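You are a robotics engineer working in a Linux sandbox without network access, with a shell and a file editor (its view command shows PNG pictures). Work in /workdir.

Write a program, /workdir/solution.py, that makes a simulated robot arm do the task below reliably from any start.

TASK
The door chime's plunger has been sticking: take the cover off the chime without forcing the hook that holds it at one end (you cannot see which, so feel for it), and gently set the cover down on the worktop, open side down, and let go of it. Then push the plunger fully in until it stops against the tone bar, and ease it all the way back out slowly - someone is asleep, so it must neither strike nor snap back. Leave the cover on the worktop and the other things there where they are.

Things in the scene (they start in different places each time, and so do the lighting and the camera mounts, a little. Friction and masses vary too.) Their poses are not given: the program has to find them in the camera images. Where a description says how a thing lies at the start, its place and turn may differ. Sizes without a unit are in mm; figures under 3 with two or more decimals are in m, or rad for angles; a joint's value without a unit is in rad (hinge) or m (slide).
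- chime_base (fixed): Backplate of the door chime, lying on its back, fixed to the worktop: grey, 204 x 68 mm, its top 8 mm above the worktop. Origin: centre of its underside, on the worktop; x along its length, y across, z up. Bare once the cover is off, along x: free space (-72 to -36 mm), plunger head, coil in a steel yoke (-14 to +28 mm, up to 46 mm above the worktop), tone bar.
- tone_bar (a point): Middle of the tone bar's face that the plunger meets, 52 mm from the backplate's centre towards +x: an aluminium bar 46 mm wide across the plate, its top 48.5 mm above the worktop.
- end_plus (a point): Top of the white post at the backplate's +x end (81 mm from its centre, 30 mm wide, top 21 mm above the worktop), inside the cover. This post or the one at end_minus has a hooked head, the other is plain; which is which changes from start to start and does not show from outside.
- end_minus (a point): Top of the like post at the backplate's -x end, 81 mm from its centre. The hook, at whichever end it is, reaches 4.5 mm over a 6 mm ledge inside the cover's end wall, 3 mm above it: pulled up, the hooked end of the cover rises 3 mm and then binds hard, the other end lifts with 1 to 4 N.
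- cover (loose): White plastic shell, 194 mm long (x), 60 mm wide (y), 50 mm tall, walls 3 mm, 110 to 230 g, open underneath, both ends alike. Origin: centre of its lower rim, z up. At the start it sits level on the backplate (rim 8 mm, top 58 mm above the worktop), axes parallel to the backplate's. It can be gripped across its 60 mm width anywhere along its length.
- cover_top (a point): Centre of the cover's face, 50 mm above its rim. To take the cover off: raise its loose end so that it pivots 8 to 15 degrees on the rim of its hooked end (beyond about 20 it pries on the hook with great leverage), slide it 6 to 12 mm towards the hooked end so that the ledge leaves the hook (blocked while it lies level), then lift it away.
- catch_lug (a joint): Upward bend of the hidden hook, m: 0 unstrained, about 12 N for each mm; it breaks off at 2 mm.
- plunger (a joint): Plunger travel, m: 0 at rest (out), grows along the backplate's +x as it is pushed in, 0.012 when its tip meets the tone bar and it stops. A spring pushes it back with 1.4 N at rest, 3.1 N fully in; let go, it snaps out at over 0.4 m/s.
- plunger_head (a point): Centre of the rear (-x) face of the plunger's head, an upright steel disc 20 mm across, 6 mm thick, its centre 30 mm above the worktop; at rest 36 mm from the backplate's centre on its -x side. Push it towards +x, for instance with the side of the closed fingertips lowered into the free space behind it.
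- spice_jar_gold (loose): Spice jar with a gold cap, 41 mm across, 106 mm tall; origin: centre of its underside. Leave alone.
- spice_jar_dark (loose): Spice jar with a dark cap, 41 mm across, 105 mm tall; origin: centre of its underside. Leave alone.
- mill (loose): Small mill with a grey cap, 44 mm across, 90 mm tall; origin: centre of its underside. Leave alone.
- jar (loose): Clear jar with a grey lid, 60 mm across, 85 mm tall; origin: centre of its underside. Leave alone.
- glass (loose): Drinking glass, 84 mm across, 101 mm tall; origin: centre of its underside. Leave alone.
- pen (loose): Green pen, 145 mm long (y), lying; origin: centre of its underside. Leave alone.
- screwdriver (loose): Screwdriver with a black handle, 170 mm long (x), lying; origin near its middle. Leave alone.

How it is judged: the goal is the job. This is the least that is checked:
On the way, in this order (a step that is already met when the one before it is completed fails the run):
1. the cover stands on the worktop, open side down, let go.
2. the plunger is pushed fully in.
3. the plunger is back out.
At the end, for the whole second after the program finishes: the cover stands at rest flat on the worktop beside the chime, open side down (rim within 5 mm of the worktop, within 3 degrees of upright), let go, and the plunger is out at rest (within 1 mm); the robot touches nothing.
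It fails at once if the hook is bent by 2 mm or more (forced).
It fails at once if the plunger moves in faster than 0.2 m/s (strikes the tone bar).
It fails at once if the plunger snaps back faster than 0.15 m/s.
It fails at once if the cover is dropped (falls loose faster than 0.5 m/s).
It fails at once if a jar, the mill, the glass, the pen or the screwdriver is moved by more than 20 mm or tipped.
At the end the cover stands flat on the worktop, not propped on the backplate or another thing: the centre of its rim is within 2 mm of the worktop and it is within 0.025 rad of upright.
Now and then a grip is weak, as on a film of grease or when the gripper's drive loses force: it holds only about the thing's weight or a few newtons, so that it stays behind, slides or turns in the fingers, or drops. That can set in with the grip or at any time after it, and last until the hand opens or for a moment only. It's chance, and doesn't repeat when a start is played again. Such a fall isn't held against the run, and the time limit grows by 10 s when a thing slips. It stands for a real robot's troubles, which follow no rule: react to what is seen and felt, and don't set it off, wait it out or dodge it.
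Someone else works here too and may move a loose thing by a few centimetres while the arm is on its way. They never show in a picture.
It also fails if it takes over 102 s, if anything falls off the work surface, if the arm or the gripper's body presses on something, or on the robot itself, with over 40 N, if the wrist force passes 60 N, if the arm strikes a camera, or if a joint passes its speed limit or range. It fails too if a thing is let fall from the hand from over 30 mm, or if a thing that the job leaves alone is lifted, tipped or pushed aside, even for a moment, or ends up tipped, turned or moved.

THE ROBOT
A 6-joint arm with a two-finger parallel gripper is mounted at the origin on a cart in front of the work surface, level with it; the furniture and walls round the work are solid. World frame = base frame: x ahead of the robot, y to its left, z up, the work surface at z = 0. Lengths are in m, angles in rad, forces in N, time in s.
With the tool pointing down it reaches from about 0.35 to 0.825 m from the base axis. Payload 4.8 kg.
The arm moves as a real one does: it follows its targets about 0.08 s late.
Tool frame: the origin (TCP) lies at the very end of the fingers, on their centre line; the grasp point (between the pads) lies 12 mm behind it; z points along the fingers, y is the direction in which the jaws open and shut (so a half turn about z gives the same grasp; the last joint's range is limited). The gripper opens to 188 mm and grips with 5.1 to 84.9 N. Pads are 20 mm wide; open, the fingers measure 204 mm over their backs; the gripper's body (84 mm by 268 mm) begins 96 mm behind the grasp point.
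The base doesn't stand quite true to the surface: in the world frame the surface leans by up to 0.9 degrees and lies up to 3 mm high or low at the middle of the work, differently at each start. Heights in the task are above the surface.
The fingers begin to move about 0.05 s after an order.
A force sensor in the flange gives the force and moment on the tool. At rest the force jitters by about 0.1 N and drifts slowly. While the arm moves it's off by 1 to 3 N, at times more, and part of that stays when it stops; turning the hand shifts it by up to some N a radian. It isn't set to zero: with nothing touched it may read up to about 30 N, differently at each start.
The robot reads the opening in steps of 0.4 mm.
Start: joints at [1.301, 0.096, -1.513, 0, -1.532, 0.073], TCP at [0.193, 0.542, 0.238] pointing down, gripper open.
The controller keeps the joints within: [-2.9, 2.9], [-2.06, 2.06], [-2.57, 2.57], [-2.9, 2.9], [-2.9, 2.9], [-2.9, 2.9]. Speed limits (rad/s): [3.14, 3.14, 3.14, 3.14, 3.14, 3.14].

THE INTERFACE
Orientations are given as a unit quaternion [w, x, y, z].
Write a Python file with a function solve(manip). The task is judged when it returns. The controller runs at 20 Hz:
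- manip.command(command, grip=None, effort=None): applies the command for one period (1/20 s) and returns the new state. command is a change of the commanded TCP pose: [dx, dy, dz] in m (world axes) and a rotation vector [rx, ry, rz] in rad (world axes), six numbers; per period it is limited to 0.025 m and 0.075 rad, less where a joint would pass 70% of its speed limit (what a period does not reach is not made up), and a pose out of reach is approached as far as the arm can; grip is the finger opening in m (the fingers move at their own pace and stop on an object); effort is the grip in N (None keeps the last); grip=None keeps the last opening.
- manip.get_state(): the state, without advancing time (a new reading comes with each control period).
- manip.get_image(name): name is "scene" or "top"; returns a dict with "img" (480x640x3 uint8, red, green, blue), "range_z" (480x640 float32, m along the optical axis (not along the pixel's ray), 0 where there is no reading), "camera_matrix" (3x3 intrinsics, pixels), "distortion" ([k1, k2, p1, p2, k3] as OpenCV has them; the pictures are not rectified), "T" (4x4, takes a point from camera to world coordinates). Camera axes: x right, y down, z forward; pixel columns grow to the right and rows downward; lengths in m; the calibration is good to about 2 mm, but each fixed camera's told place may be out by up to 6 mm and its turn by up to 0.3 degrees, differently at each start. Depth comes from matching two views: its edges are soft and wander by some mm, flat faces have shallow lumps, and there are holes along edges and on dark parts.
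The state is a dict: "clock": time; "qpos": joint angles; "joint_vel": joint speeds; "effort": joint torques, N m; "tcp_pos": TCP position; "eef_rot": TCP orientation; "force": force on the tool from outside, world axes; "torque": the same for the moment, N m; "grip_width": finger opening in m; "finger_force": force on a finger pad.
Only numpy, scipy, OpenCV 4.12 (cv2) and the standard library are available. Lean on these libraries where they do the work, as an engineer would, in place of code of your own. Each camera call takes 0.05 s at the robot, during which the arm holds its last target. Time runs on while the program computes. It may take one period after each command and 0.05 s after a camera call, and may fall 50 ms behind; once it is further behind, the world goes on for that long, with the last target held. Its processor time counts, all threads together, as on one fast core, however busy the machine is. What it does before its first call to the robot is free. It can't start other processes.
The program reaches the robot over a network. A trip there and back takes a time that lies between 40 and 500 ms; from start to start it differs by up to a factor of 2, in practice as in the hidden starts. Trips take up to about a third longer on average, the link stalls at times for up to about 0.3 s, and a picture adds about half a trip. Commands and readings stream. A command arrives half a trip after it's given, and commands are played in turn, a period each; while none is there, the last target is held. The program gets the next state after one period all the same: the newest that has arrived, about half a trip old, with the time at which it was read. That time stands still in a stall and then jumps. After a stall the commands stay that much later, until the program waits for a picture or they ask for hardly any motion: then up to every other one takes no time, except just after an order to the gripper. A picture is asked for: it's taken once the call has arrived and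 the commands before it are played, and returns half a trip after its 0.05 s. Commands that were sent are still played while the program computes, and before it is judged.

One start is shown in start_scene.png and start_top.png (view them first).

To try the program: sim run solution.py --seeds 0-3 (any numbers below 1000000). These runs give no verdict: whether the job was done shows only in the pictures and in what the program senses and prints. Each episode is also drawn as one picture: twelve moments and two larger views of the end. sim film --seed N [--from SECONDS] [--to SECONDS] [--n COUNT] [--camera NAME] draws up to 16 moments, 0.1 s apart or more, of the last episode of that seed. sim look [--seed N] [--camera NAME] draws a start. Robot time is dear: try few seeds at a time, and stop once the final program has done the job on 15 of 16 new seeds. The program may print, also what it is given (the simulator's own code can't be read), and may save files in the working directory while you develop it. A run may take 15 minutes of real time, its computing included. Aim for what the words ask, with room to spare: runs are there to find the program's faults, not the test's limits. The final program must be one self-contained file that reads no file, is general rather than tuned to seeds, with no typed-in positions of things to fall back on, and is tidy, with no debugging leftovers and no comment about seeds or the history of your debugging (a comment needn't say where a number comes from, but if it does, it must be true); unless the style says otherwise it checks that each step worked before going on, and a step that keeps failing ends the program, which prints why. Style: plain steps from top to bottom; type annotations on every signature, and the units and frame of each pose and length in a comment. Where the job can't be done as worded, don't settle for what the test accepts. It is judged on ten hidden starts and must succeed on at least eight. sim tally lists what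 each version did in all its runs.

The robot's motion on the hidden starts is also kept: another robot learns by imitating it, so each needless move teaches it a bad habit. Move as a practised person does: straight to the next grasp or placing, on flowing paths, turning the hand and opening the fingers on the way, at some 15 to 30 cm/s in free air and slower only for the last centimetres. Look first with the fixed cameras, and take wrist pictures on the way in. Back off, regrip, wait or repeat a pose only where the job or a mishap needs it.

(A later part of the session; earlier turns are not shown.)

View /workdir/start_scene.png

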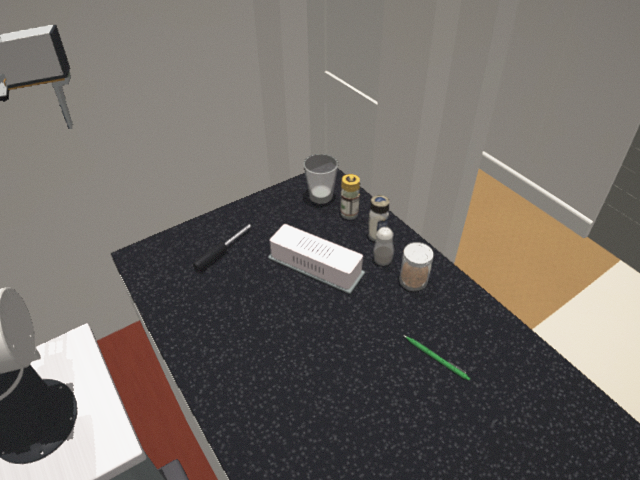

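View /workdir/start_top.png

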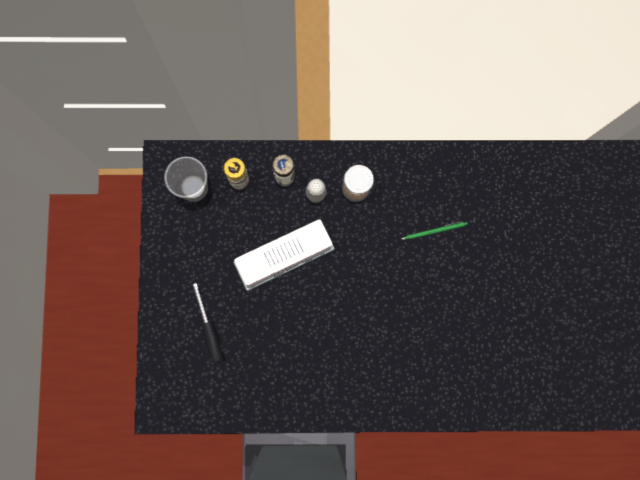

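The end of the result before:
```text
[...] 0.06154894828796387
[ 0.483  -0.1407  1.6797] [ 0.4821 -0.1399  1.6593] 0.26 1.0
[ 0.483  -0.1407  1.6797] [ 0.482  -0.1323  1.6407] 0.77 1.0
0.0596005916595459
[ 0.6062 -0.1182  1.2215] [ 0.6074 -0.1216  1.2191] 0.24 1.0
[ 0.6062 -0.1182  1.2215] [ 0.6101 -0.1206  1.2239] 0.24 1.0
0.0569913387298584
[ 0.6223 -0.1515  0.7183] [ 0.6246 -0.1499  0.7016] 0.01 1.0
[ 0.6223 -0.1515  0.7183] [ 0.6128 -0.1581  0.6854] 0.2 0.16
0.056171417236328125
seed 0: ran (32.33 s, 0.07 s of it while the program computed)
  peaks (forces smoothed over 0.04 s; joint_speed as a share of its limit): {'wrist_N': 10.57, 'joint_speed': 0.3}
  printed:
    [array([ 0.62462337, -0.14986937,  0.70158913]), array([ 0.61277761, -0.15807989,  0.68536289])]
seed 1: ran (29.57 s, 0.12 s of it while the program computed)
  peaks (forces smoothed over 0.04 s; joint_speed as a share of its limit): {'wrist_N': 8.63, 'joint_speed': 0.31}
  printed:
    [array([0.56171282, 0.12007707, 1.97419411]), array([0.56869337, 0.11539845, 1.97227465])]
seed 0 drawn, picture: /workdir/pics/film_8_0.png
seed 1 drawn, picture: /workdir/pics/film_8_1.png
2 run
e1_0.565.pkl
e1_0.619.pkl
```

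```bash
cd /workdir; python3 -c "import matplotlib" ; cat > dump.py <<'E'
import pickle,sys,numpy as np
from scipy.spatial.transform import Rotation as Rot
np.set_printoptions(precision=2,suppress=True,linewidth=200,floatmode='fixed',sign=' ')
log,pics,x,z=pickle.load(open(sys.argv[1],'rb'));Rc=Rot.from_euler('z',x[2]);o=np.array([x[0],x[1],z])
st=int(sys.argv[2]);f0=log[0]['force'];m0=log[0]['torque']
for s in log[::st]:
    e=(Rot.from_quat(s['eef_rot'],scalar_first=True)*Rot.from_quat(s['cR'],scalar_first=True).inv()).as_rotvec()
    print(f"{s['clock']:6.2f} {s['tag']:7s}",Rc.inv().apply(s['cp']-o)*1e3,Rc.inv().apply(s['tcp_pos']-o)*1e3,np.degrees(Rc.inv().apply(e)),Rc.inv().apply(s['force']-f0),Rc.inv().apply(s['torque']-m0),f"{s['grip_width']*1e3:.1f} {s['finger_force']:.1f}")
E
python3 dump.py logs/e1_0.619.pkl 4
```

```bash
cd /workdir; python3 dump.py logs/e1_0.565.pkl 4 | tail -n +12; python3 - <<'E'
import pickle,cv2,numpy as np
r=[]
for f in('0.619','0.565'):
    log,pics,x,z=pickle.load(open(f'logs/e1_{f}.pkl','rb'))
    r.append(np.hstack([pics['open']['top']['img'],pics['open']['scene']['img']])[...,::-1])
cv2.imwrite('/tmp/a.png',np.vstack(r))
E
```

View /tmp/a.png

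```text
  1.10 go      [ 117.41  808.15  235.03] [ 117.54  808.84  235.22] [ 0.01 -0.01  0.02] [ 0.00  0.00  0.00] [ 0.00  0.00  0.00] 188.3 0.0
  1.27 go      [ 115.19  792.90  232.80] [ 117.55  808.84  235.23] [ 0.01 -0.01  0.60] [ 0.18 -0.04 -0.15] [-0.00 -0.00 -0.00] 188.3 0.0
  1.49 go      [ 110.37  759.68  227.95] [ 117.51  808.82  235.28] [ 0.03 -0.02  1.86] [ 0.33  0.10 -0.58] [ 0.01 -0.02 -0.00] 185.3 0.0
  1.69 go      [ 103.35  711.36  220.89] [ 114.85  799.05  236.06] [-0.01 -0.10  3.55] [-0.19  0.35 -0.64] [ 0.02  0.01 -0.00] 142.1 0.0
  1.86 go      [  94.55  650.82  212.05] [ 111.80  772.62  231.30] [-0.15 -0.04  4.79] [ 0.53 -0.69 -0.42] [ 0.05 -0.02 -0.01] 102.0 0.0
  2.06 go      [  84.40  580.93  201.84] [ 105.80  728.76  225.06] [-0.13 -0.04  5.74] [ 0.62  0.56  0.03] [ 0.05 -0.00  0.00] 90.2 0.0
  2.26 go      [  73.30  504.57  190.69] [  97.80  672.14  217.02] [-0.12 -0.06  6.48] [ 1.65  0.44  1.15] [ 0.04 -0.01 -0.00] 90.2 0.0
  2.48 go      [  61.69  424.62  179.02] [  87.10  596.12  206.16] [-0.14 -0.09  6.66] [ 0.19 -0.20 -0.74] [-0.00 -0.03 -0.00] 90.2 0.0
  2.71 go      [  49.97  343.95  167.24] [  76.33  527.83  196.58] [-0.37  0.08  7.22] [ 1.87 -3.35  1.13] [-0.63 -0.08 -0.00] 90.2 0.0
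  2.86 go      [  38.56  265.43  155.77] [  69.21  469.13  188.16] [-0.20 -0.11  7.76] [ 0.68 -2.36  0.32] [-0.07 -0.01 -0.01] 90.2 0.0
  3.08 go      [  27.89  191.95  145.04] [  55.41  378.81  176.76] [-0.28 -0.32  7.22] [ 4.10 -1.06  2.00] [-0.07 -0.04 -0.02] 90.2 0.0
  3.29 go      [  18.36  126.38  135.46] [  39.92  297.12  162.01] [-0.13  0.12  6.55] [ 2.06 -3.12 -0.73] [-0.10 -0.04 -0.01] 90.2 0.0
  3.50 go      [  10.40   71.59  127.46] [  28.23  218.37  150.68] [-0.15  0.15  5.62] [ 3.33 -3.26 -1.57] [-0.11 -0.04 -0.01] 90.2 0.0
  3.68 go      [   4.42   30.46  121.45] [  18.86  155.07  141.53] [-0.15  0.17  4.77] [ 1.95 -3.98  0.17] [-0.14 -0.05 -0.02] 90.2 0.0
  3.88 go      [   0.85    5.86  117.86] [  10.31   94.61  132.81] [-0.21  0.12  3.41] [ 2.97 -5.07 -0.52] [-0.17 -0.04 -0.03] 90.2 0.0
  4.10 go      [   0.00    0.00  117.01] [   2.01   42.12  125.36] [-0.29  0.09  1.57] [ 1.77 -5.71 -0.24] [-0.19 -0.01 -0.02] 90.2 0.0
  4.29 go      [   0.00    0.00  117.01] [ -1.66  11.39 120.80] [-0.35  0.06  0.40] [ 1.99 -4.37 -0.19] [-0.18 -0.03 -0.02] 90.2 0.0
  4.42 go      [   0.00    0.00  117.01] [ -1.41  -0.00 118.47] [-0.37  0.04  0.03] [ 1.99 -4.61 -0.56] [-0.20 -0.04 -0.03] 90.2 0.0
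  4.67 go      [   0.00    0.00  117.01] [ -0.40  -2.30 117.57] [-0.31  0.12  0.05] [ 1.88 -4.61 -0.22] [-0.13 -0.03 -0.02] 90.2 0.0
  4.90 down    [   0.00    0.00  114.68] [  0.27  -1.77 117.40] [-0.28  0.15  0.12] [ 2.18 -4.50 -0.12] [-0.14 -0.03 -0.02] 90.2 0.0
  5.07 down    [   0.00    0.00  100.47] [  0.67  -1.47 117.36] [-0.27  0.16  0.15] [ 1.96 -4.56 -0.38] [-0.15 -0.03 -0.02] 90.2 0.0
  5.29 down    [  0.00   0.00  83.33] [  1.13  -1.13 117.29] [-0.27  0.16  0.18] [ 2.03 -4.45  0.10] [-0.13 -0.05 -0.01] 90.2 0.0
  5.47 down    [  0.00   0.00  75.00] [  2.18  -1.74 112.77] [-0.35  0.14  0.24] [ 2.18 -4.58  1.25] [-0.16 -0.06 -0.02] 90.2 0.0
  5.68 down    [  0.00   0.00  75.00] [ 2.49 -0.67 92.94] [-0.29  0.16  0.30] [ 3.68 -3.99  0.59] [-0.08 -0.10 -0.02] 90.2 0.0
  5.85 down    [  0.00   0.00  75.00] [ 0.72 -1.32 79.67] [-0.26  0.21  0.15] [ 2.53 -4.75 -0.73] [-0.14 -0.05 -0.03] 90.2 0.0
  6.10 down    [  0.00   0.00  75.00] [-0.06 -2.10 75.39] [-0.29  0.18  0.05] [ 2.73 -4.27 -0.02] [-0.14 -0.04 -0.03] 90.2 0.0
  6.31 down    [  0.00   0.00  75.00] [-0.16 -2.21 75.43] [-0.29  0.18  0.04] [ 2.37 -4.43 -0.26] [-0.14 -0.05 -0.02] 90.2 0.0
  6.49 down    [  0.00   0.00  75.00] [-0.19 -2.19 75.38] [-0.29  0.18  0.04] [ 2.56 -4.43 -0.35] [-0.14 -0.05 -0.02] 90.2 0.0
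  7.87 slow21  [  0.00   0.00  75.80] [-0.39 -1.97 75.09] [-0.26  0.20  0.04] [ 2.70 -4.28 -0.27] [-0.13 -0.05 -0.02] 90.2 0.0
  8.06 slow21  [  0.00   0.00  76.60] [-0.38 -1.97 75.10] [-0.26  0.20  0.04] [ 2.85 -4.33 -0.37] [-0.14 -0.06 -0.03] 90.2 0.0
  8.24 slow21  [  0.00   0.00  77.40] [-0.39 -1.97 75.09] [-0.26  0.20  0.04] [ 2.76 -4.24 -0.11] [-0.14 -0.06 -0.03] 90.2 0.0
  8.45 slow21  [  0.00   0.00  78.20] [-0.38 -1.97 75.10] [-0.26  0.20  0.04] [ 2.88 -4.22 -0.02] [-0.14 -0.05 -0.02] 90.2 0.0
  8.66 slow21  [  0.00   0.00  79.00] [-0.99 -1.26 75.11] [-0.15  0.29  0.04] [ 2.27 -4.64 -0.50] [-0.14 -0.05 -0.02] 90.2 0.0
  8.87 slow21  [  0.00   0.00  79.80] [-1.27 -0.93 75.50] [-0.09  0.35  0.04] [ 2.33 -4.18 -0.56] [-0.14 -0.05 -0.02] 90.2 0.0
  9.07 slow21  [  0.00   0.00  80.00] [-0.60 -1.73 77.85] [-0.20  0.25  0.04] [ 1.43 -4.61 -0.24] [-0.16 -0.01 -0.01] 90.2 0.0
  9.27 slow21  [  0.00   0.00  80.00] [-0.35 -2.02 79.56] [-0.26  0.20  0.03] [ 2.29 -4.65  0.09] [-0.14 -0.03 -0.02] 90.2 0.0
  9.45 slow2-1 [  0.00   0.00  79.80] [-0.25 -2.12 80.29] [-0.28  0.18  0.04] [ 2.27 -4.51 -0.31] [-0.14 -0.04 -0.01] 90.2 0.0
  9.68 slow2-1 [  0.00   0.00  79.00] [-0.27 -2.11 80.31] [-0.28  0.18  0.03] [ 2.01 -4.61 -0.29] [-0.14 -0.04 -0.02] 90.2 0.0
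  9.85 slow2-1 [  0.00   0.00  78.20] [-0.27 -2.11 80.32] [-0.28  0.18  0.03] [ 2.31 -4.66 -0.14] [-0.15 -0.03 -0.03] 90.2 0.0
 10.07 slow2-1 [  0.00   0.00  77.40] [-0.26 -2.11 80.32] [-0.28  0.18  0.03] [ 2.04 -4.72 -0.15] [-0.15 -0.03 -0.02] 90.2 0.0
 10.25 slow2-1 [  0.00   0.00  76.60] [-0.26 -2.11 80.32] [-0.28  0.18  0.03] [ 1.94 -4.44 -0.00] [-0.15 -0.03 -0.02] 90.2 0.0
 10.47 slow2-1 [  0.00   0.00  75.80] [ 0.45 -2.97 80.33] [-0.42  0.07  0.03] [ 2.72 -4.42 -0.08] [-0.13 -0.04 -0.02] 90.2 0.0
 10.68 slow2-1 [  0.00   0.00  75.00] [ 0.90 -3.52 80.25] [-0.51 -0.00  0.03] [ 2.42 -4.77  0.47] [-0.16 -0.05 -0.02] 90.2 0.0
 10.86 slow2-1 [  0.00   0.00  75.00] [ 0.40 -2.90 78.92] [-0.45  0.05  0.04] [ 2.02 -4.30  0.72] [-0.12 -0.03 -0.02] 90.2 0.0
 11.07 slow2-1 [  0.00   0.00  75.00] [-0.08 -2.33 76.34] [-0.33  0.14  0.04] [ 2.28 -4.36 -0.62] [-0.14 -0.04 -0.02] 90.2 0.0
 11.28 slow01  [ 0.31 -0.26 75.00] [-0.19 -2.19 75.53] [-0.30  0.17  0.04] [ 1.84 -4.29 -0.45] [-0.14 -0.03 -0.02] 90.2 0.0
 11.46 slow01  [ 0.92 -0.77 75.00] [-0.22 -2.15 75.41] [-0.29  0.18  0.04] [ 2.12 -4.62 -0.43] [-0.15 -0.03 -0.02] 90.2 0.0
 11.67 slow01  [ 1.54 -1.28 75.00] [-0.11 -1.92 75.06] [-0.24  0.17  0.03] [ 1.85 -4.41 -0.19] [-0.13 -0.03 -0.02] 90.2 0.0
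 11.86 slow01  [ 2.15 -1.79 75.00] [-0.31 -1.74 73.97] [-0.17  0.23  0.03] [ 2.20 -4.64 -0.08] [-0.17 -0.05 -0.02] 90.2 0.0
 11.99 slow01  [ 2.77 -2.30 75.00] [-0.41 -1.57 73.18] [-0.11  0.28  0.03] [ 2.60 -4.65 -0.58] [-0.14 -0.04 -0.02] 90.2 0.0
 12.24 slow01  [ 3.38 -2.81 75.00] [ 1.23 -3.53 74.64] [-0.25  0.17 -0.00] [ 2.60 -4.25 -0.33] [-0.14 -0.04 -0.02] 90.2 0.0
 12.45 slow01  [ 3.85 -3.20 75.00] [ 2.18 -4.66 75.11] [-0.31  0.12 -0.02] [ 2.22 -4.08 -0.04] [-0.15 -0.06 -0.02] 90.2 0.0
 12.68 slow01  [ 3.85 -3.20 75.00] [ 2.95 -4.87 75.25] [-0.27  0.14  0.00] [ 2.31 -4.26 -0.33] [-0.13 -0.04 -0.02] 90.2 0.0
 12.88 slow01  [ 3.85 -3.20 75.00] [ 3.80 -5.14 75.30] [-0.27  0.15  0.03] [ 2.59 -4.29 -0.06] [-0.15 -0.05 -0.02] 90.2 0.0
 13.04 slow0-1 [ 3.38 -2.81 75.00] [ 3.89 -5.11 75.31] [-0.27  0.15  0.04] [ 2.51 -4.49  0.08] [-0.14 -0.04 -0.02] 90.2 0.0
 13.27 slow0-1 [ 2.77 -2.30 75.00] [ 3.90 -5.09 75.31] [-0.26  0.15  0.04] [ 2.48 -4.48 -0.11] [-0.15 -0.04 -0.02] 90.2 0.0
 13.43 slow0-1 [ 2.15 -1.79 75.00] [ 3.89 -5.09 75.31] [-0.26  0.16  0.04] [ 2.43 -4.54 -0.04] [-0.14 -0.04 -0.03] 90.2 0.0
 13.68 slow0-1 [ 1.54 -1.28 75.00] [ 3.89 -5.09 75.30] [-0.26  0.16  0.04] [ 2.43 -4.41 -0.07] [-0.15 -0.04 -0.03] 90.2 0.0
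 13.87 slow0-1 [ 0.92 -0.77 75.00] [ 2.66 -3.62 74.11] [-0.15  0.25  0.04] [ 2.22 -4.20  0.18] [-0.13 -0.05 -0.02] 90.2 0.0
 14.03 slow0-1 [ 0.31 -0.26 75.00] [ 2.01 -2.87 74.82] [-0.17  0.23  0.05] [ 2.16 -4.15 -0.03] [-0.14 -0.05 -0.02] 90.2 0.0
 14.25 slow0-1 [  0.00   0.00  75.00] [ 1.57 -2.36 75.25] [-0.23  0.18  0.09] [ 2.34 -4.24  0.11] [-0.14 -0.04 -0.02] 90.2 0.0
 14.46 slow0-1 [  0.00   0.00  75.00] [ 1.13 -1.82 75.34] [-0.25  0.16  0.10] [ 2.23 -4.63 -0.12] [-0.14 -0.04 -0.02] 90.2 0.0
 14.62 slow0-1 [  0.00   0.00  75.00] [ 0.74 -1.36 75.33] [-0.26  0.16  0.12] [ 1.97 -4.66 -0.28] [-0.14 -0.03 -0.02] 90.2 0.0
 14.88 slow11  [  0.51   0.62  75.00] [ 0.30 -1.69 75.33] [-0.26  0.16  0.07] [ 2.22 -4.82 -0.26] [-0.15 -0.05 -0.03] 90.2 0.0
 15.03 slow11  [  1.02   1.23  75.00] [-0.12 -2.04 75.37] [-0.29  0.18  0.05] [ 2.20 -4.59 -0.16] [-0.14 -0.04 -0.02] 90.2 0.0
 15.26 slow11  [  1.53   1.85  75.00] [-0.16 -2.02 75.32] [-0.29  0.18  0.05] [ 2.22 -4.70  0.03] [-0.17 -0.05 -0.02] 90.2 0.0
 15.44 slow11  [  2.05   2.46  75.00] [-0.43 -1.70 75.38] [-0.27  0.19 -0.03] [ 2.18 -4.68 -0.03] [-0.15 -0.03 -0.03] 90.2 0.0
 15.66 slow11  [  2.56   3.08  75.00] [-0.04 -1.39 75.44] [-0.30  0.17 -0.08] [ 2.74 -5.27 -0.78] [-0.16 -0.06 -0.02] 90.2 0.0
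 15.87 slow11  [  3.07   3.69  75.00] [ 1.27 -0.14 75.39] [-0.29  0.18 -0.00] [ 2.53 -4.31 -0.38] [-0.14 -0.04 -0.01] 90.2 0.0
 16.03 slow11  [  3.20   3.85  75.00] [  2.07   0.65  75.36] [-0.29  0.18  0.04] [ 2.55 -4.57 -0.08] [-0.13 -0.05 -0.02] 90.2 0.0
 16.27 slow11  [  3.20   3.85  75.00] [  2.83   1.51  75.35] [-0.29  0.18  0.05] [ 2.28 -4.52 -0.02] [-0.14 -0.05 -0.02] 90.2 0.0
 16.40 slow1-1 [  3.07   3.69  75.00] [  3.08   1.80  75.36] [-0.29  0.18  0.05] [ 1.88 -4.23 -0.05] [-0.13 -0.03 -0.02] 90.2 0.0
 16.68 slow1-1 [  2.56   3.08  75.00] [  3.06   1.80  75.35] [-0.29  0.18  0.05] [ 2.15 -4.33  0.02] [-0.14 -0.03 -0.02] 90.2 0.0
 16.88 slow1-1 [  2.05   2.46  75.00] [  3.07   1.80  75.36] [-0.29  0.18  0.05] [ 2.26 -4.26 -0.13] [-0.14 -0.04 -0.02] 90.2 0.0
 17.06 slow1-1 [  1.53   1.85  75.00] [  3.07   1.80  75.35] [-0.29  0.18  0.09] [ 2.27 -4.33  0.13] [-0.13 -0.04 -0.01] 90.2 0.0
 17.27 slow1-1 [  1.02   1.23  75.00] [  3.07   1.80  75.35] [-0.29  0.18  0.18] [ 2.18 -4.30 -0.11] [-0.14 -0.03 -0.02] 90.2 0.0
 17.43 slow1-1 [  0.51   0.62  75.00] [  2.21   1.17  75.35] [-0.28  0.18  0.14] [ 1.95 -4.52 -0.43] [-0.14 -0.03 -0.02] 90.2 0.0
 17.60 slow1-1 [  0.00   0.00  75.00] [  1.04   0.30  75.36] [-0.28  0.18  0.08] [ 1.77 -4.55 -1.16] [-0.15 -0.02 -0.02] 90.2 0.0
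 17.84 slow1-1 [  0.00   0.00  75.00] [ 0.30 -0.81 75.87] [-0.32  0.15  0.05] [ 2.45 -4.04 -0.32] [-0.14 -0.03 -0.02] 90.2 0.0
 18.06 slow1-1 [  0.00   0.00  75.00] [ 0.10 -1.93 76.10] [-0.35  0.13  0.04] [ 2.55 -4.43 -0.23] [-0.13 -0.05 -0.03] 90.2 0.0
 18.27 down    [  0.00   0.00  73.74] [-0.12 -2.19 75.52] [-0.31  0.16  0.04] [ 2.52 -4.38 -0.33] [-0.14 -0.05 -0.02] 90.2 0.0
 18.38 down    [  0.00   0.00  65.28] [-0.11 -2.20 75.42] [-0.31  0.16  0.04] [ 2.48 -4.45 -0.07] [-0.15 -0.04 -0.03] 90.2 0.0
 18.68 down    [  0.00   0.00  52.50] [-0.14 -2.16 75.17] [-0.29  0.18  0.04] [ 2.51 -4.52 -0.23] [-0.14 -0.04 -0.02] 90.2 0.0
 18.86 down    [  0.00   0.00  39.72] [ 0.18 -2.56 73.19] [-0.28  0.19  0.04] [ 2.78 -4.06  0.21] [-0.13 -0.03 -0.02] 90.2 0.0
 19.07 down    [  0.00   0.00  31.26] [ 0.47 -2.86 60.93] [-0.34  0.13  0.05] [ 1.39 -4.33 -0.13] [-0.14 -0.04 -0.02] 90.2 0.0
 19.27 down    [  0.00   0.00  30.00] [-0.05 -2.24 46.05] [-0.29  0.18  0.06] [ 1.81 -4.09 -0.32] [-0.14 -0.05 -0.02] 90.2 0.0
 19.47 down    [  0.00   0.00  30.00] [-0.19 -2.04 35.16] [-0.27  0.19  0.07] [ 2.00 -4.27 -0.22] [-0.14 -0.05 -0.03] 90.2 0.0
 19.66 down    [  0.00   0.00  30.00] [-0.22 -1.99 30.39] [-0.27  0.19  0.07] [ 2.90 -3.91  0.25] [-0.12 -0.06 -0.02] 90.2 0.0
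 19.82 down    [  0.00   0.00  30.00] [-0.14 -2.10 30.36] [-0.28  0.17  0.05] [ 2.60 -4.23  0.37] [-0.13 -0.05 -0.02] 90.2 0.0
 21.22 close   [  0.00   0.00  30.00] [-0.12 -2.11 30.38] [-0.29  0.17  0.04] [ 2.81 -4.68  0.52] [-0.14 -0.05 -0.02] 90.2 0.0
 21.42 close   [  0.00   0.00  30.00] [-0.12 -2.12 30.38] [-0.29  0.17  0.04] [ 2.72 -4.27  0.46] [-0.13 -0.05 -0.02] 90.2 0.0
 21.62 close   [  0.00   0.00  30.00] [-0.42 -1.17 30.38] [-0.15  0.23 -0.01] [ 3.68 -1.56  2.16] [ 0.11 -0.17 -0.04] 60.4 5.0
 21.76 close   [  0.00   0.00  30.00] [-0.49 -1.50 30.35] [-0.19  0.22  0.00] [ 2.57 -4.33  0.89] [-0.19 -0.04 -0.02] 60.4 5.1
 22.01 close   [  0.00   0.00  30.00] [-0.49 -1.49 30.34] [-0.19  0.22  0.00] [ 2.52 -4.46  0.94] [-0.21 -0.01 -0.02] 60.4 5.1
 22.15 close   [  0.00   0.00  30.00] [-0.49 -1.49 30.34] [-0.19  0.22  0.00] [ 2.38 -4.28  0.81] [-0.21 -0.00 -0.02] 60.4 5.1
 22.41 close   [  0.00   0.00  30.00] [-0.49 -1.49 30.34] [-0.19  0.22  0.00] [ 2.60 -4.57  0.85] [-0.20  0.01 -0.02] 60.4 5.1
 22.60 firm    [  0.00   0.00  30.00] [-0.49 -1.50 30.35] [-0.19  0.22  0.00] [ 2.50 -4.39  0.87] [-0.22  0.01 -0.02] 60.4 5.1
 22.81 firm    [  0.00   0.00  30.00] [-0.49 -1.49 30.35] [-0.19  0.22  0.00] [ 2.26 -4.43  0.91] [-0.21  0.01 -0.02] 60.4 5.1
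 22.98 firm    [  0.00   0.00  30.00] [-0.49 -1.50 30.35] [-0.19  0.22  0.01] [ 2.63 -4.40  0.90] [-0.23  0.01 -0.04] 60.0 24.9
 23.19 firm    [  0.00   0.00  30.00] [-0.49 -1.49 30.35] [-0.19  0.22  0.01] [ 2.36 -4.56  1.03] [-0.24  0.00 -0.02] 60.0 24.9
 23.39 firm    [  0.00   0.00  30.00] [-0.49 -1.50 30.35] [-0.19  0.22  0.01] [ 2.39 -4.38  0.70] [-0.23  0.00 -0.03] 60.0 24.9
 24.73 lift    [  0.00   0.00  30.10] [-0.49 -1.50 30.35] [-0.19  0.22  0.01] [ 2.23 -4.48  0.91] [-0.23  0.00 -0.03] 60.0 24.9
 24.93 lift    [  0.00   0.00  30.50] [-0.49 -1.50 30.35] [-0.19  0.22  0.01] [ 2.39 -4.37  0.85] [-0.23  0.01 -0.03] 60.0 24.9
 25.15 lift    [  0.00   0.00  30.90] [-0.49 -1.50 30.35] [-0.19  0.22  0.01] [ 2.34 -4.54  0.72] [-0.23  0.01 -0.03] 60.0 24.9
 25.36 lift    [  0.00   0.00  31.30] [-0.49 -1.50 30.35] [-0.19  0.22  0.01] [ 2.45 -4.53  0.70] [-0.23  0.01 -0.03] 60.0 24.9
 25.56 lift    [  0.00   0.00  31.70] [-0.49 -1.50 30.35] [-0.19  0.22  0.01] [ 2.36 -4.35  0.65] [-0.23  0.01 -0.03] 60.0 24.9
 25.73 lift    [  0.00   0.00  32.10] [-0.49 -1.50 30.35] [-0.19  0.22  0.01] [ 2.27 -4.53  1.01] [-0.23  0.00 -0.03] 60.0 24.9
 25.78 lift    [  0.00   0.00  32.50] [-0.49 -1.50 30.35] [-0.19  0.22  0.01] [ 2.56 -4.48  0.89] [-0.23  0.01 -0.02] 60.0 24.9
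 26.12 lift    [  0.00   0.00  32.90] [-0.49 -1.49 30.35] [-0.19  0.22  0.01] [ 2.36 -4.54  0.84] [-0.24  0.01 -0.03] 60.0 24.9
 26.34 lift    [  0.00   0.00  33.30] [-0.49 -1.49 30.34] [-0.19  0.22  0.01] [ 2.30 -4.68  0.69] [-0.25 -0.01 -0.03] 60.0 24.9
 26.55 lift    [  0.00   0.00  33.70] [-0.67 -1.07 31.20] [-0.15  0.24  0.02] [ 2.33 -4.37 -2.23] [-0.11 -0.03 -0.02] 60.0 24.9
 26.75 lift    [  0.00   0.00  34.10] [-0.36 -1.54 32.97] [-0.21  0.20  0.02] [ 1.80 -4.78 -2.25] [-0.15 -0.01 -0.02] 60.0 24.9
 26.92 lift    [  0.00   0.00  34.50] [-0.32 -1.53 33.55] [-0.20  0.19  0.02] [ 1.90 -4.63 -2.78] [-0.12 -0.04 -0.02] 60.0 24.9
 27.16 lift    [  0.00   0.00  34.90] [-0.36 -1.50 33.95] [-0.20  0.20  0.02] [ 1.66 -4.76 -3.84] [-0.14 -0.06 -0.03] 60.0 24.9
 27.33 lift    [  0.00   0.00  35.30] [-0.38 -1.49 34.08] [-0.20  0.20  0.02] [ 1.82 -4.64 -4.43] [-0.15 -0.06 -0.02] 60.0 24.9
 27.57 lift    [  0.00   0.00  35.70] [-0.44 -1.45 34.68] [-0.19  0.20  0.02] [ 1.44 -4.69 -5.39] [-0.15 -0.08 -0.01] 60.0 24.9
 27.76 lift    [  0.00   0.00  36.10] [-0.30 -1.55 35.27] [-0.20  0.19  0.01] [ 1.58 -4.18 -5.52] [-0.10 -0.12 -0.02] 60.0 24.9
 27.93 lift    [  0.00   0.00  36.50] [-0.09 -1.77 35.71] [-0.23  0.15 -0.12] [ 1.17 -4.20 -5.81] [-0.09 -0.17 -0.02] 60.0 24.9
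 28.08 lift    [  0.00   0.00  36.90] [-0.04 -1.86 36.20] [-0.25  0.15 -0.14] [ 1.74 -4.60 -5.80] [-0.11 -0.17 -0.03] 60.0 24.9
 28.36 lift    [  0.00   0.00  37.30] [-0.15 -1.91 36.68] [-0.26  0.17 -0.09] [ 1.95 -4.10 -6.01] [-0.03 -0.26 -0.05] 60.0 24.9
 28.42 lift    [  0.00   0.00  37.70] [-0.22 -1.91 36.80] [-0.25  0.17 -0.07] [ 1.36 -3.91 -5.54] [-0.02 -0.19 -0.06] 60.0 25.0
 28.77 hold    [  0.00   0.00  38.00] [-0.17 -2.07 37.45] [-0.28  0.17  0.01] [ 2.09 -4.17 -6.17] [ 0.00 -0.23 -0.06] 60.0 25.0
 28.88 hold    [  0.00   0.00  38.00] [-0.17 -2.05 37.45] [-0.28  0.17  0.02] [ 2.18 -4.10 -6.12] [ 0.01 -0.23 -0.06] 60.0 25.0
 29.14 hold    [  0.00   0.00  38.00] [-0.34 -2.14 38.38] [-0.28  0.19  0.05] [ 1.45 -4.66 -6.06] [-0.04 -0.11 -0.03] 60.0 25.0
 29.34 hold    [  0.00   0.00  38.00] [-0.35 -2.14 38.42] [-0.29  0.19  0.05] [ 1.40 -4.41 -6.38] [-0.06 -0.11 -0.02] 60.0 25.0
 29.54 hold    [  0.00   0.00  38.00] [-0.36 -2.14 38.42] [-0.29  0.19  0.05] [ 1.38 -4.35 -6.50] [-0.06 -0.12 -0.02] 60.0 25.0
Traceback (most recent call last):
  File "<string>", line 1, in <module>
    import matplotlib
ModuleNotFoundError: No module named 'matplotlib'
```

```text
  3.18 go      [  84.22   27.86  138.87] [ 169.84   58.72  161.20] [-0.04  0.15 -6.97] [ 1.28 -2.91 -0.39] [-0.04 -0.00  0.01] 90.2 0.0
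  3.38 go      [  47.71   15.78  130.87] [ 121.37   43.92  149.33] [ 0.11  0.15 -6.02] [ 0.36 -2.48 -0.46] [-0.03 -0.01  0.01] 90.2 0.0
  3.58 go      [  20.30    6.72  124.86] [  78.42   29.64  139.90] [ 0.10  0.12 -4.78] [ 2.00 -3.06 -1.79] [-0.04  0.00  0.00] 90.2 0.0
  3.78 go      [   3.91    1.29  121.27] [  42.52   17.78  132.05] [ 0.09  0.10 -3.25] [ 2.93 -5.03  0.29] [-0.04 -0.00  0.01] 90.2 0.0
  3.98 go      [   0.00    0.00  120.42] [  14.14    9.27  126.36] [ 0.01  0.10 -1.86] [ 3.17 -3.38 -0.63] [-0.03  0.02  0.02] 90.2 0.0
  4.18 go      [   0.00    0.00  120.42] [ -1.29   1.66 122.36] [-0.14  0.17 -0.64] [ 1.93 -3.96  0.08] [-0.05  0.05  0.00] 90.2 0.0
  4.38 go      [   0.00    0.00  120.42] [ -4.04  -1.20 120.92] [-0.20  0.17 -0.19] [ 3.38 -3.84  0.01] [-0.02 -0.03  0.02] 90.2 0.0
  4.57 go      [   0.00    0.00  120.42] [ -4.10  -1.65 120.84] [-0.24  0.17 -0.19] [ 3.02 -3.74 -0.25] [-0.02 -0.02  0.01] 90.2 0.0
  4.78 down    [   0.00    0.00  117.90] [ -4.12  -1.85 120.77] [-0.26  0.17 -0.19] [ 3.14 -3.69 -0.26] [-0.02 -0.02  0.02] 90.2 0.0
  4.97 down    [   0.00    0.00  102.54] [ -4.14  -1.91 120.76] [-0.26  0.18 -0.19] [ 2.86 -3.50  0.05] [-0.02 -0.02  0.01] 90.2 0.0
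  5.17 down    [  0.00   0.00  84.00] [ -4.37  -3.64 119.82] [-0.47  0.20 -0.21] [ 2.98 -3.52  1.00] [-0.00 -0.04  0.01] 90.2 0.0
  5.37 down    [  0.00   0.00  75.00] [ -4.01  -3.74 104.74] [-0.45  0.20 -0.18] [ 2.52 -3.66  0.39] [-0.01 -0.04  0.00] 90.2 0.0
  5.58 down    [  0.00   0.00  75.00] [-3.49 -2.41 84.20] [-0.29  0.18 -0.16] [ 2.39 -4.83 -0.01] [-0.02 -0.03  0.01] 90.2 0.0
  5.77 down    [  0.00   0.00  75.00] [-3.39 -2.01 75.40] [-0.24  0.17 -0.15] [ 2.72 -3.88 -0.03] [-0.02 -0.03  0.00] 90.2 0.0
  5.95 down    [  0.00   0.00  75.00] [-3.44 -2.27 75.40] [-0.29  0.18 -0.15] [ 2.81 -3.81  0.29] [-0.03 -0.02  0.00] 90.2 0.0
  6.17 down    [  0.00   0.00  75.00] [-3.44 -2.25 75.38] [-0.28  0.18 -0.15] [ 2.74 -3.72  0.38] [-0.02 -0.03  0.00] 90.2 0.0
  6.38 down    [  0.00   0.00  75.00] [-3.44 -2.25 75.39] [-0.28  0.18 -0.16] [ 2.98 -3.59  0.25] [-0.02 -0.03  0.01] 90.2 0.0
  7.45 slow21  [  0.00   0.00  75.80] [-3.40 -1.94 75.09] [-0.25  0.17 -0.16] [ 2.69 -4.03  0.43] [-0.02 -0.04 -0.00] 90.2 0.0
  7.72 slow21  [  0.00   0.00  76.60] [-3.40 -1.94 75.09] [-0.25  0.17 -0.16] [ 2.80 -3.99  0.68] [-0.03 -0.03  0.01] 90.2 0.0
  7.90 slow21  [  0.00   0.00  77.40] [-3.40 -1.95 75.10] [-0.25  0.17 -0.15] [ 2.79 -3.95  0.53] [-0.02 -0.03  0.00] 90.2 0.0
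  8.08 slow21  [  0.00   0.00  78.20] [-3.33 -1.31 75.09] [-0.16  0.16 -0.15] [ 2.87 -3.93  0.72] [-0.02 -0.03  0.00] 90.2 0.0
  8.30 slow21  [  0.00   0.00  79.00] [-3.21 -0.46 75.09] [-0.02  0.14 -0.15] [ 2.94 -3.99  0.74] [-0.03 -0.03  0.00] 90.2 0.0
  8.51 slow21  [  0.00   0.00  79.80] [-3.24 -0.76 76.36] [-0.05  0.15 -0.16] [ 2.61 -4.05  0.38] [-0.03 -0.02  0.00] 90.2 0.0
  8.71 slow21  [  0.00   0.00  80.00] [-3.37 -1.72 78.68] [-0.21  0.17 -0.15] [ 2.57 -3.81  0.02] [-0.03 -0.02  0.01] 90.2 0.0
  8.92 slow21  [  0.00   0.00  80.00] [-3.40 -1.99 79.99] [-0.26  0.17 -0.16] [ 3.14 -3.52  0.08] [-0.03 -0.02  0.01] 90.2 0.0
  9.10 slow2-1 [  0.00   0.00  79.80] [-3.41 -2.05 80.29] [-0.27  0.17 -0.16] [ 2.93 -3.80 -0.07] [-0.02 -0.02  0.00] 90.2 0.0
  9.32 slow2-1 [  0.00   0.00  79.00] [-3.42 -2.06 80.31] [-0.27  0.17 -0.15] [ 2.98 -3.84 -0.04] [-0.02 -0.02  0.01] 90.2 0.0
  9.52 slow2-1 [  0.00   0.00  78.20] [-3.42 -2.06 80.31] [-0.27  0.17 -0.16] [ 2.88 -3.92  0.13] [-0.02 -0.02  0.01] 90.2 0.0
  9.70 slow2-1 [  0.00   0.00  77.40] [-3.42 -2.06 80.31] [-0.27  0.17 -0.16] [ 2.86 -3.89  0.14] [-0.02 -0.02  0.01] 90.2 0.0
  9.92 slow2-1 [  0.00   0.00  76.60] [-3.53 -2.83 80.31] [-0.39  0.19 -0.16] [ 2.88 -3.62 -0.18] [-0.02 -0.02  0.01] 90.2 0.0
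 10.07 slow2-1 [  0.00   0.00  75.80] [-3.60 -3.46 80.30] [-0.48  0.20 -0.16] [ 2.72 -3.96 -0.21] [-0.01 -0.02  0.01] 90.2 0.0
 10.31 slow2-1 [  0.00   0.00  75.00] [-3.61 -3.52 79.58] [-0.52  0.21 -0.15] [ 2.20 -4.02  0.30] [ 0.01 -0.02 -0.00] 90.2 0.0
 10.51 slow2-1 [  0.00   0.00  75.00] [-3.48 -2.57 77.08] [-0.36  0.19 -0.16] [ 2.41 -4.78  0.45] [-0.02 -0.03 -0.01] 90.2 0.0
 10.71 slow2-1 [  0.00   0.00  75.00] [-3.43 -2.22 75.63] [-0.29  0.18 -0.15] [ 2.54 -4.41  0.22] [-0.03 -0.03 -0.00] 90.2 0.0
 10.87 slow01  [-0.16 -0.37 75.00] [-3.44 -2.16 75.44] [-0.28  0.18 -0.15] [ 2.60 -4.34  0.18] [-0.02 -0.03  0.00] 90.2 0.0
 11.10 slow01  [-0.47 -1.10 75.00] [-3.42 -2.11 75.36] [-0.27  0.17 -0.15] [ 2.47 -4.55  0.35] [-0.03 -0.02 -0.01] 90.2 0.0
 11.31 slow01  [-0.78 -1.84 75.00] [-3.40 -1.94 74.77] [-0.21  0.17 -0.15] [ 2.58 -4.37  0.13] [-0.02 -0.02 -0.01] 90.2 0.0
 11.52 slow01  [-1.10 -2.58 75.00] [-3.36 -1.60 73.59] [-0.10  0.15 -0.15] [ 1.98 -4.51  0.34] [-0.03 -0.02 -0.00] 90.2 0.0
 11.70 slow01  [-1.41 -3.31 75.00] [-3.52 -2.83 74.00] [-0.16  0.16 -0.14] [ 2.39 -3.77 -0.33] [-0.02 -0.02  0.00] 90.2 0.0
 11.90 slow01  [-1.72 -4.05 75.00] [-3.75 -4.66 74.91] [-0.28  0.18 -0.09] [ 2.55 -3.90  0.23] [-0.02 -0.02  0.00] 90.2 0.0
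 12.12 slow01  [-1.96 -4.60 75.00] [-4.12 -5.96 75.22] [-0.33  0.18 -0.08] [ 2.14 -4.20 -0.14] [-0.02 -0.02  0.01] 90.2 0.0
 12.31 slow01  [-1.96 -4.60 75.00] [-4.95 -6.41 75.31] [-0.31  0.18 -0.13] [ 2.57 -3.99  0.23] [-0.02 -0.02 -0.00] 90.2 0.0
 12.53 slow01  [-1.96 -4.60 75.00] [-5.43 -6.77 75.32] [-0.28  0.18 -0.16] [ 2.55 -3.76  0.56] [-0.03 -0.02  0.01] 90.2 0.0
 12.72 slow0-1 [-1.72 -4.05 75.00] [-5.46 -6.71 75.33] [-0.27  0.18 -0.16] [ 2.76 -3.70  0.69] [-0.02 -0.03  0.01] 90.2 0.0
 12.93 slow0-1 [-1.41 -3.31 75.00] [-5.45 -6.70 75.34] [-0.27  0.18 -0.16] [ 2.62 -3.74  0.63] [-0.02 -0.03  0.01] 90.2 0.0
 13.09 slow0-1 [-1.10 -2.58 75.00] [-5.46 -6.69 75.33] [-0.27  0.18 -0.16] [ 2.79 -3.96  0.50] [-0.02 -0.04  0.01] 90.2 0.0
 13.28 slow0-1 [-0.78 -1.84 75.00] [-5.46 -6.70 75.33] [-0.27  0.18 -0.16] [ 2.86 -4.06  0.88] [-0.04 -0.04  0.01] 90.2 0.0
 13.50 slow0-1 [-0.47 -1.10 75.00] [-5.19 -4.69 74.87] [-0.19  0.16 -0.20] [ 2.84 -4.04  0.73] [-0.01 -0.04  0.00] 90.2 0.0
 13.71 slow0-1 [-0.16 -0.37 75.00] [-4.85 -3.45 75.22] [-0.21  0.14 -0.25] [ 2.62 -4.29  0.06] [-0.02 -0.02  0.00] 90.2 0.0
 13.92 slow0-1 [  0.00   0.00  75.00] [-4.70 -2.40 75.33] [-0.20  0.14 -0.27] [ 2.96 -4.38 -0.17] [-0.02 -0.01  0.00] 90.2 0.0
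 14.09 slow0-1 [  0.00   0.00  75.00] [-3.85 -2.16 75.35] [-0.25  0.14 -0.22] [ 2.87 -4.42  0.21] [-0.03 -0.02 -0.00] 90.2 0.0
 14.30 slow0-1 [  0.00   0.00  75.00] [-3.32 -2.03 75.33] [-0.27  0.14 -0.18] [ 2.75 -4.46  0.05] [-0.02 -0.02  0.00] 90.2 0.0
 14.51 slow11  [ 0.74 -0.31 75.00] [-3.24 -2.09 75.34] [-0.27  0.14 -0.17] [ 2.95 -4.42 -0.07] [-0.02 -0.02  0.00] 90.2 0.0
 14.71 slow11  [ 1.47 -0.63 75.00] [-3.11 -2.12 75.33] [-0.27  0.14 -0.17] [ 2.80 -4.39 -0.01] [-0.02 -0.02  0.01] 90.2 0.0
 14.91 slow11  [ 2.21 -0.94 75.00] [-2.52 -2.25 75.34] [-0.28  0.14 -0.17] [ 2.87 -4.15  0.15] [-0.03 -0.02 -0.00] 90.2 0.0
 15.11 slow11  [ 2.94 -1.25 75.00] [-1.78 -2.40 75.33] [-0.27  0.14 -0.17] [ 2.20 -3.89  0.08] [-0.02 -0.02  0.01] 90.2 0.0
 15.31 slow11  [ 3.68 -1.57 75.00] [-1.02 -2.55 75.33] [-0.27  0.14 -0.17] [ 2.63 -4.03 -0.33] [-0.02 -0.01 -0.00] 90.2 0.0
 15.50 slow11  [ 4.42 -1.88 75.00] [-0.30 -2.70 75.34] [-0.28  0.14 -0.17] [ 2.13 -4.20 -0.15] [-0.02 -0.01 -0.00] 90.2 0.0
 15.72 slow11  [ 4.60 -1.96 75.00] [ 0.52 -2.86 75.33] [-0.28  0.14 -0.17] [ 2.38 -4.01 -0.33] [-0.02 -0.02  0.01] 90.2 0.0
 15.92 slow11  [ 4.60 -1.96 75.00] [ 1.18 -3.95 75.96] [-0.35  0.15 -0.17] [ 2.77 -3.92 -0.19] [-0.02 -0.01  0.02] 90.2 0.0
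 16.09 slow1-1 [ 4.42 -1.88 75.00] [ 1.36 -4.07 75.48] [-0.31  0.15 -0.17] [ 2.47 -3.17 -0.09] [-0.01 -0.02  0.01] 90.2 0.0
 16.30 slow1-1 [ 3.68 -1.57 75.00] [ 1.36 -4.14 75.32] [-0.29  0.14 -0.17] [ 2.68 -3.41  0.03] [-0.01 -0.02  0.01] 90.2 0.0
 16.51 slow1-1 [ 2.94 -1.25 75.00] [ 1.12 -4.14 75.33] [-0.29  0.18 -0.16] [ 2.30 -3.24  0.10] [-0.02 -0.02  0.02] 90.2 0.0
 16.68 slow1-1 [ 2.21 -0.94 75.00] [ 1.14 -4.15 75.35] [-0.29  0.18 -0.12] [ 2.61 -3.23  0.16] [-0.02 -0.02  0.02] 90.2 0.0
 16.92 slow1-1 [ 1.47 -0.63 75.00] [ 1.09 -4.14 75.35] [-0.29  0.18 -0.00] [ 2.51 -3.50  0.37] [-0.02 -0.03  0.01] 90.2 0.0
 17.11 slow1-1 [ 0.74 -0.31 75.00] [-0.36 -3.85 75.34] [-0.29  0.18 -0.07] [ 2.74 -3.67  0.29] [-0.02 -0.02  0.01] 90.2 0.0
 17.29 slow1-1 [  0.00   0.00  75.00] [-1.77 -3.58 75.35] [-0.29  0.18 -0.13] [ 2.69 -3.93  0.20] [-0.02 -0.02  0.00] 90.2 0.0
 17.52 slow1-1 [  0.00   0.00  75.00] [-2.92 -3.34 75.34] [-0.29  0.18 -0.16] [ 2.69 -4.59  0.23] [-0.04 -0.02  0.00] 90.2 0.0
 17.68 slow1-1 [  0.00   0.00  75.00] [-3.45 -2.22 74.63] [-0.20  0.17 -0.16] [ 3.09 -3.62 -0.16] [ 0.00 -0.02  0.00] 90.2 0.0
 17.90 down    [  0.00   0.00  73.74] [-3.54 -2.14 75.22] [-0.26  0.18 -0.16] [ 3.29 -4.53  0.05] [-0.03 -0.03  0.01] 90.2 0.0
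 18.12 down    [  0.00   0.00  65.28] [-3.54 -2.08 75.33] [-0.27  0.18 -0.16] [ 3.08 -4.42  0.18] [-0.03 -0.03  0.00] 90.2 0.0
 18.32 down    [  0.00   0.00  52.50] [-3.51 -1.95 74.08] [-0.32  0.19 -0.16] [ 2.73 -4.50  0.14] [-0.02 -0.02  0.00] 90.2 0.0
 18.52 down    [  0.00   0.00  39.72] [-3.60 -2.68 65.76] [-0.49  0.21 -0.16] [ 3.14 -3.99  1.12] [-0.02 -0.03  0.00] 90.2 0.0
 18.68 down    [  0.00   0.00  31.26] [-3.55 -2.26 54.02] [-0.36  0.19 -0.16] [ 1.53 -4.28  0.37] [-0.02 -0.02 -0.01] 90.2 0.0
 18.91 down    [  0.00   0.00  30.00] [-3.48 -1.91 38.56] [-0.26  0.17 -0.15] [ 1.79 -4.38 -0.58] [-0.06 -0.02  0.00] 90.2 0.0
 19.10 down    [  0.00   0.00  30.00] [-3.49 -2.00 32.21] [-0.26  0.17 -0.15] [ 2.66 -4.11 -0.38] [-0.02 -0.03  0.01] 90.2 0.0
 19.30 down    [  0.00   0.00  30.00] [-3.51 -2.11 30.36] [-0.28  0.18 -0.15] [ 2.43 -4.18  0.40] [-0.03 -0.02  0.00] 90.2 0.0
 19.50 down    [  0.00   0.00  30.00] [-3.51 -2.09 30.33] [-0.27  0.18 -0.15] [ 2.41 -4.11  0.45] [-0.03 -0.02 -0.00] 90.2 0.0
 20.66 close   [  0.00   0.00  30.00] [-3.51 -2.10 30.34] [-0.27  0.18 -0.16] [ 2.02 -3.85  0.12] [-0.02 -0.01 -0.00] 90.2 0.0
 20.87 close   [  0.00   0.00  30.00] [-3.52 -2.10 30.34] [-0.27  0.18 -0.16] [ 1.98 -3.95  0.20] [-0.02 -0.01  0.00] 87.1 0.0
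 21.07 close   [  0.00   0.00  30.00] [-3.60  0.06 29.95] [ 0.00  0.14 -0.22] [ 3.31  1.89  2.33] [ 1.46 -0.24 -0.01] 60.0 5.1
 21.26 close   [  0.00   0.00  30.00] [-3.60  0.06 29.93] [ 0.01  0.14 -0.22] [ 3.30  2.07  4.81] [ 1.67 -0.28 -0.01] 60.0 5.1
 21.44 close   [  0.00   0.00  30.00] [-3.60  0.05 29.94] [ 0.01  0.14 -0.22] [ 3.39  2.19  4.50] [ 1.62 -0.28 -0.01] 60.0 5.1
 21.67 close   [  0.00   0.00  30.00] [-3.60  0.05 29.93] [ 0.01  0.14 -0.22] [ 3.38  2.20  4.78] [ 1.63 -0.30 -0.00] 60.0 5.1
 21.87 close   [  0.00   0.00  30.00] [-3.60  0.06 29.93] [ 0.01  0.14 -0.22] [ 3.22  2.21  4.78] [ 1.63 -0.30 -0.00] 60.0 5.1
 22.06 firm    [  0.00   0.00  30.00] [-3.60  0.06 29.93] [ 0.01  0.14 -0.22] [ 3.45  2.21  4.48] [ 1.63 -0.29 -0.00] 60.0 5.1
 22.25 firm    [  0.00   0.00  30.00] [-3.60  0.06 29.93] [ 0.01  0.14 -0.22] [ 3.41  1.96  4.64] [ 1.62 -0.30 -0.01] 60.0 5.1
 22.47 firm    [  0.00   0.00  30.00] [-3.59  0.08 29.94] [ 0.02  0.14 -0.22] [ 3.51  2.08  5.16] [ 1.75 -0.30 -0.01] 60.0 25.0
 22.62 firm    [  0.00   0.00  30.00] [-3.60  0.08 29.95] [ 0.02  0.14 -0.22] [ 3.49  1.88  5.15] [ 1.75 -0.30 -0.01] 60.0 25.0
 22.81 firm    [  0.00   0.00  30.00] [-3.60  0.08 29.95] [ 0.02  0.14 -0.22] [ 3.47  1.83  5.13] [ 1.76 -0.31 -0.00] 60.0 25.0
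 24.02 lift    [  0.00   0.00  30.10] [-3.60  0.08 29.94] [ 0.02  0.14 -0.22] [ 3.51  1.80  5.12] [ 1.76 -0.30 -0.00] 60.0 25.0
 24.24 lift    [  0.00   0.00  30.50] [-3.60  0.07 29.95] [ 0.02  0.14 -0.22] [ 3.40  2.08  5.16] [ 1.76 -0.30 -0.01] 60.0 25.0
 24.44 lift    [  0.00   0.00  30.90] [-3.60  0.08 29.94] [ 0.02  0.14 -0.22] [ 3.43  1.87  4.97] [ 1.76 -0.31 -0.00] 60.0 25.0
 24.62 lift    [  0.00   0.00  31.30] [-3.60  0.08 29.95] [ 0.02  0.14 -0.22] [ 3.55  1.34  4.41] [ 1.59 -0.27 -0.02] 60.0 25.0
 24.85 lift    [  0.00   0.00  31.70] [-3.60  0.08 29.96] [ 0.02  0.14 -0.22] [ 2.96  0.47  4.07] [ 1.40 -0.25 -0.00] 60.0 25.0
 25.00 lift    [  0.00   0.00  32.10] [-3.60  0.08 29.95] [ 0.02  0.14 -0.22] [ 3.05  0.60  4.01] [ 1.39 -0.24 -0.01] 60.0 25.0
 25.24 lift    [  0.00   0.00  32.50] [-3.60  0.09 29.95] [ 0.02  0.14 -0.22] [ 3.11  0.53  3.96] [ 1.39 -0.24 -0.01] 60.0 25.0
 25.43 lift    [  0.00   0.00  32.90] [-3.60  0.09 29.95] [ 0.02  0.14 -0.22] [ 3.14  0.48  4.14] [ 1.39 -0.24 -0.01] 60.0 25.0
 25.64 lift    [  0.00   0.00  33.30] [-3.59  0.07 29.96] [ 0.03  0.14 -0.22] [ 3.02  1.17  2.55] [ 1.51 -0.23 -0.00] 60.0 25.0
 25.85 lift    [  0.00   0.00  33.70] [-3.60  0.08 29.97] [ 0.03  0.14 -0.22] [ 3.02  0.47  1.27] [ 1.36 -0.19 -0.00] 60.0 25.0
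 26.05 lift    [  0.00   0.00  34.10] [-3.76  0.08 30.83] [ 0.00  0.14 -0.22] [ 1.92  0.61 -2.25] [ 1.33 -0.07 -0.00] 60.0 25.0
 26.24 hold    [  0.00   0.00  34.30] [-3.77  0.06 31.83] [-0.00  0.14 -0.21] [ 2.32  1.59 -3.10] [ 1.47 -0.02  0.01] 60.0 25.0
 26.43 hold    [  0.00   0.00  34.30] [-3.78  0.06 32.23] [-0.01  0.14 -0.21] [ 2.13  1.86 -3.17] [ 1.48 -0.02  0.01] 60.0 25.0
 26.63 hold    [  0.00   0.00  34.30] [-3.78  0.05 32.41] [-0.01  0.14 -0.22] [ 2.39  1.90 -3.08] [ 1.48 -0.01  0.01] 60.0 25.0
 26.78 hold    [  0.00   0.00  34.30] [-3.78  0.05 32.41] [-0.01  0.14 -0.21] [ 2.41  1.72 -3.10] [ 1.48 -0.02  0.01] 60.0 25.0
 27.03 hold    [  0.00   0.00  34.30] [-3.78  0.05 32.40] [-0.01  0.14 -0.21] [ 2.35  1.78 -3.08] [ 1.47 -0.02  0.01] 60.0 25.0
```

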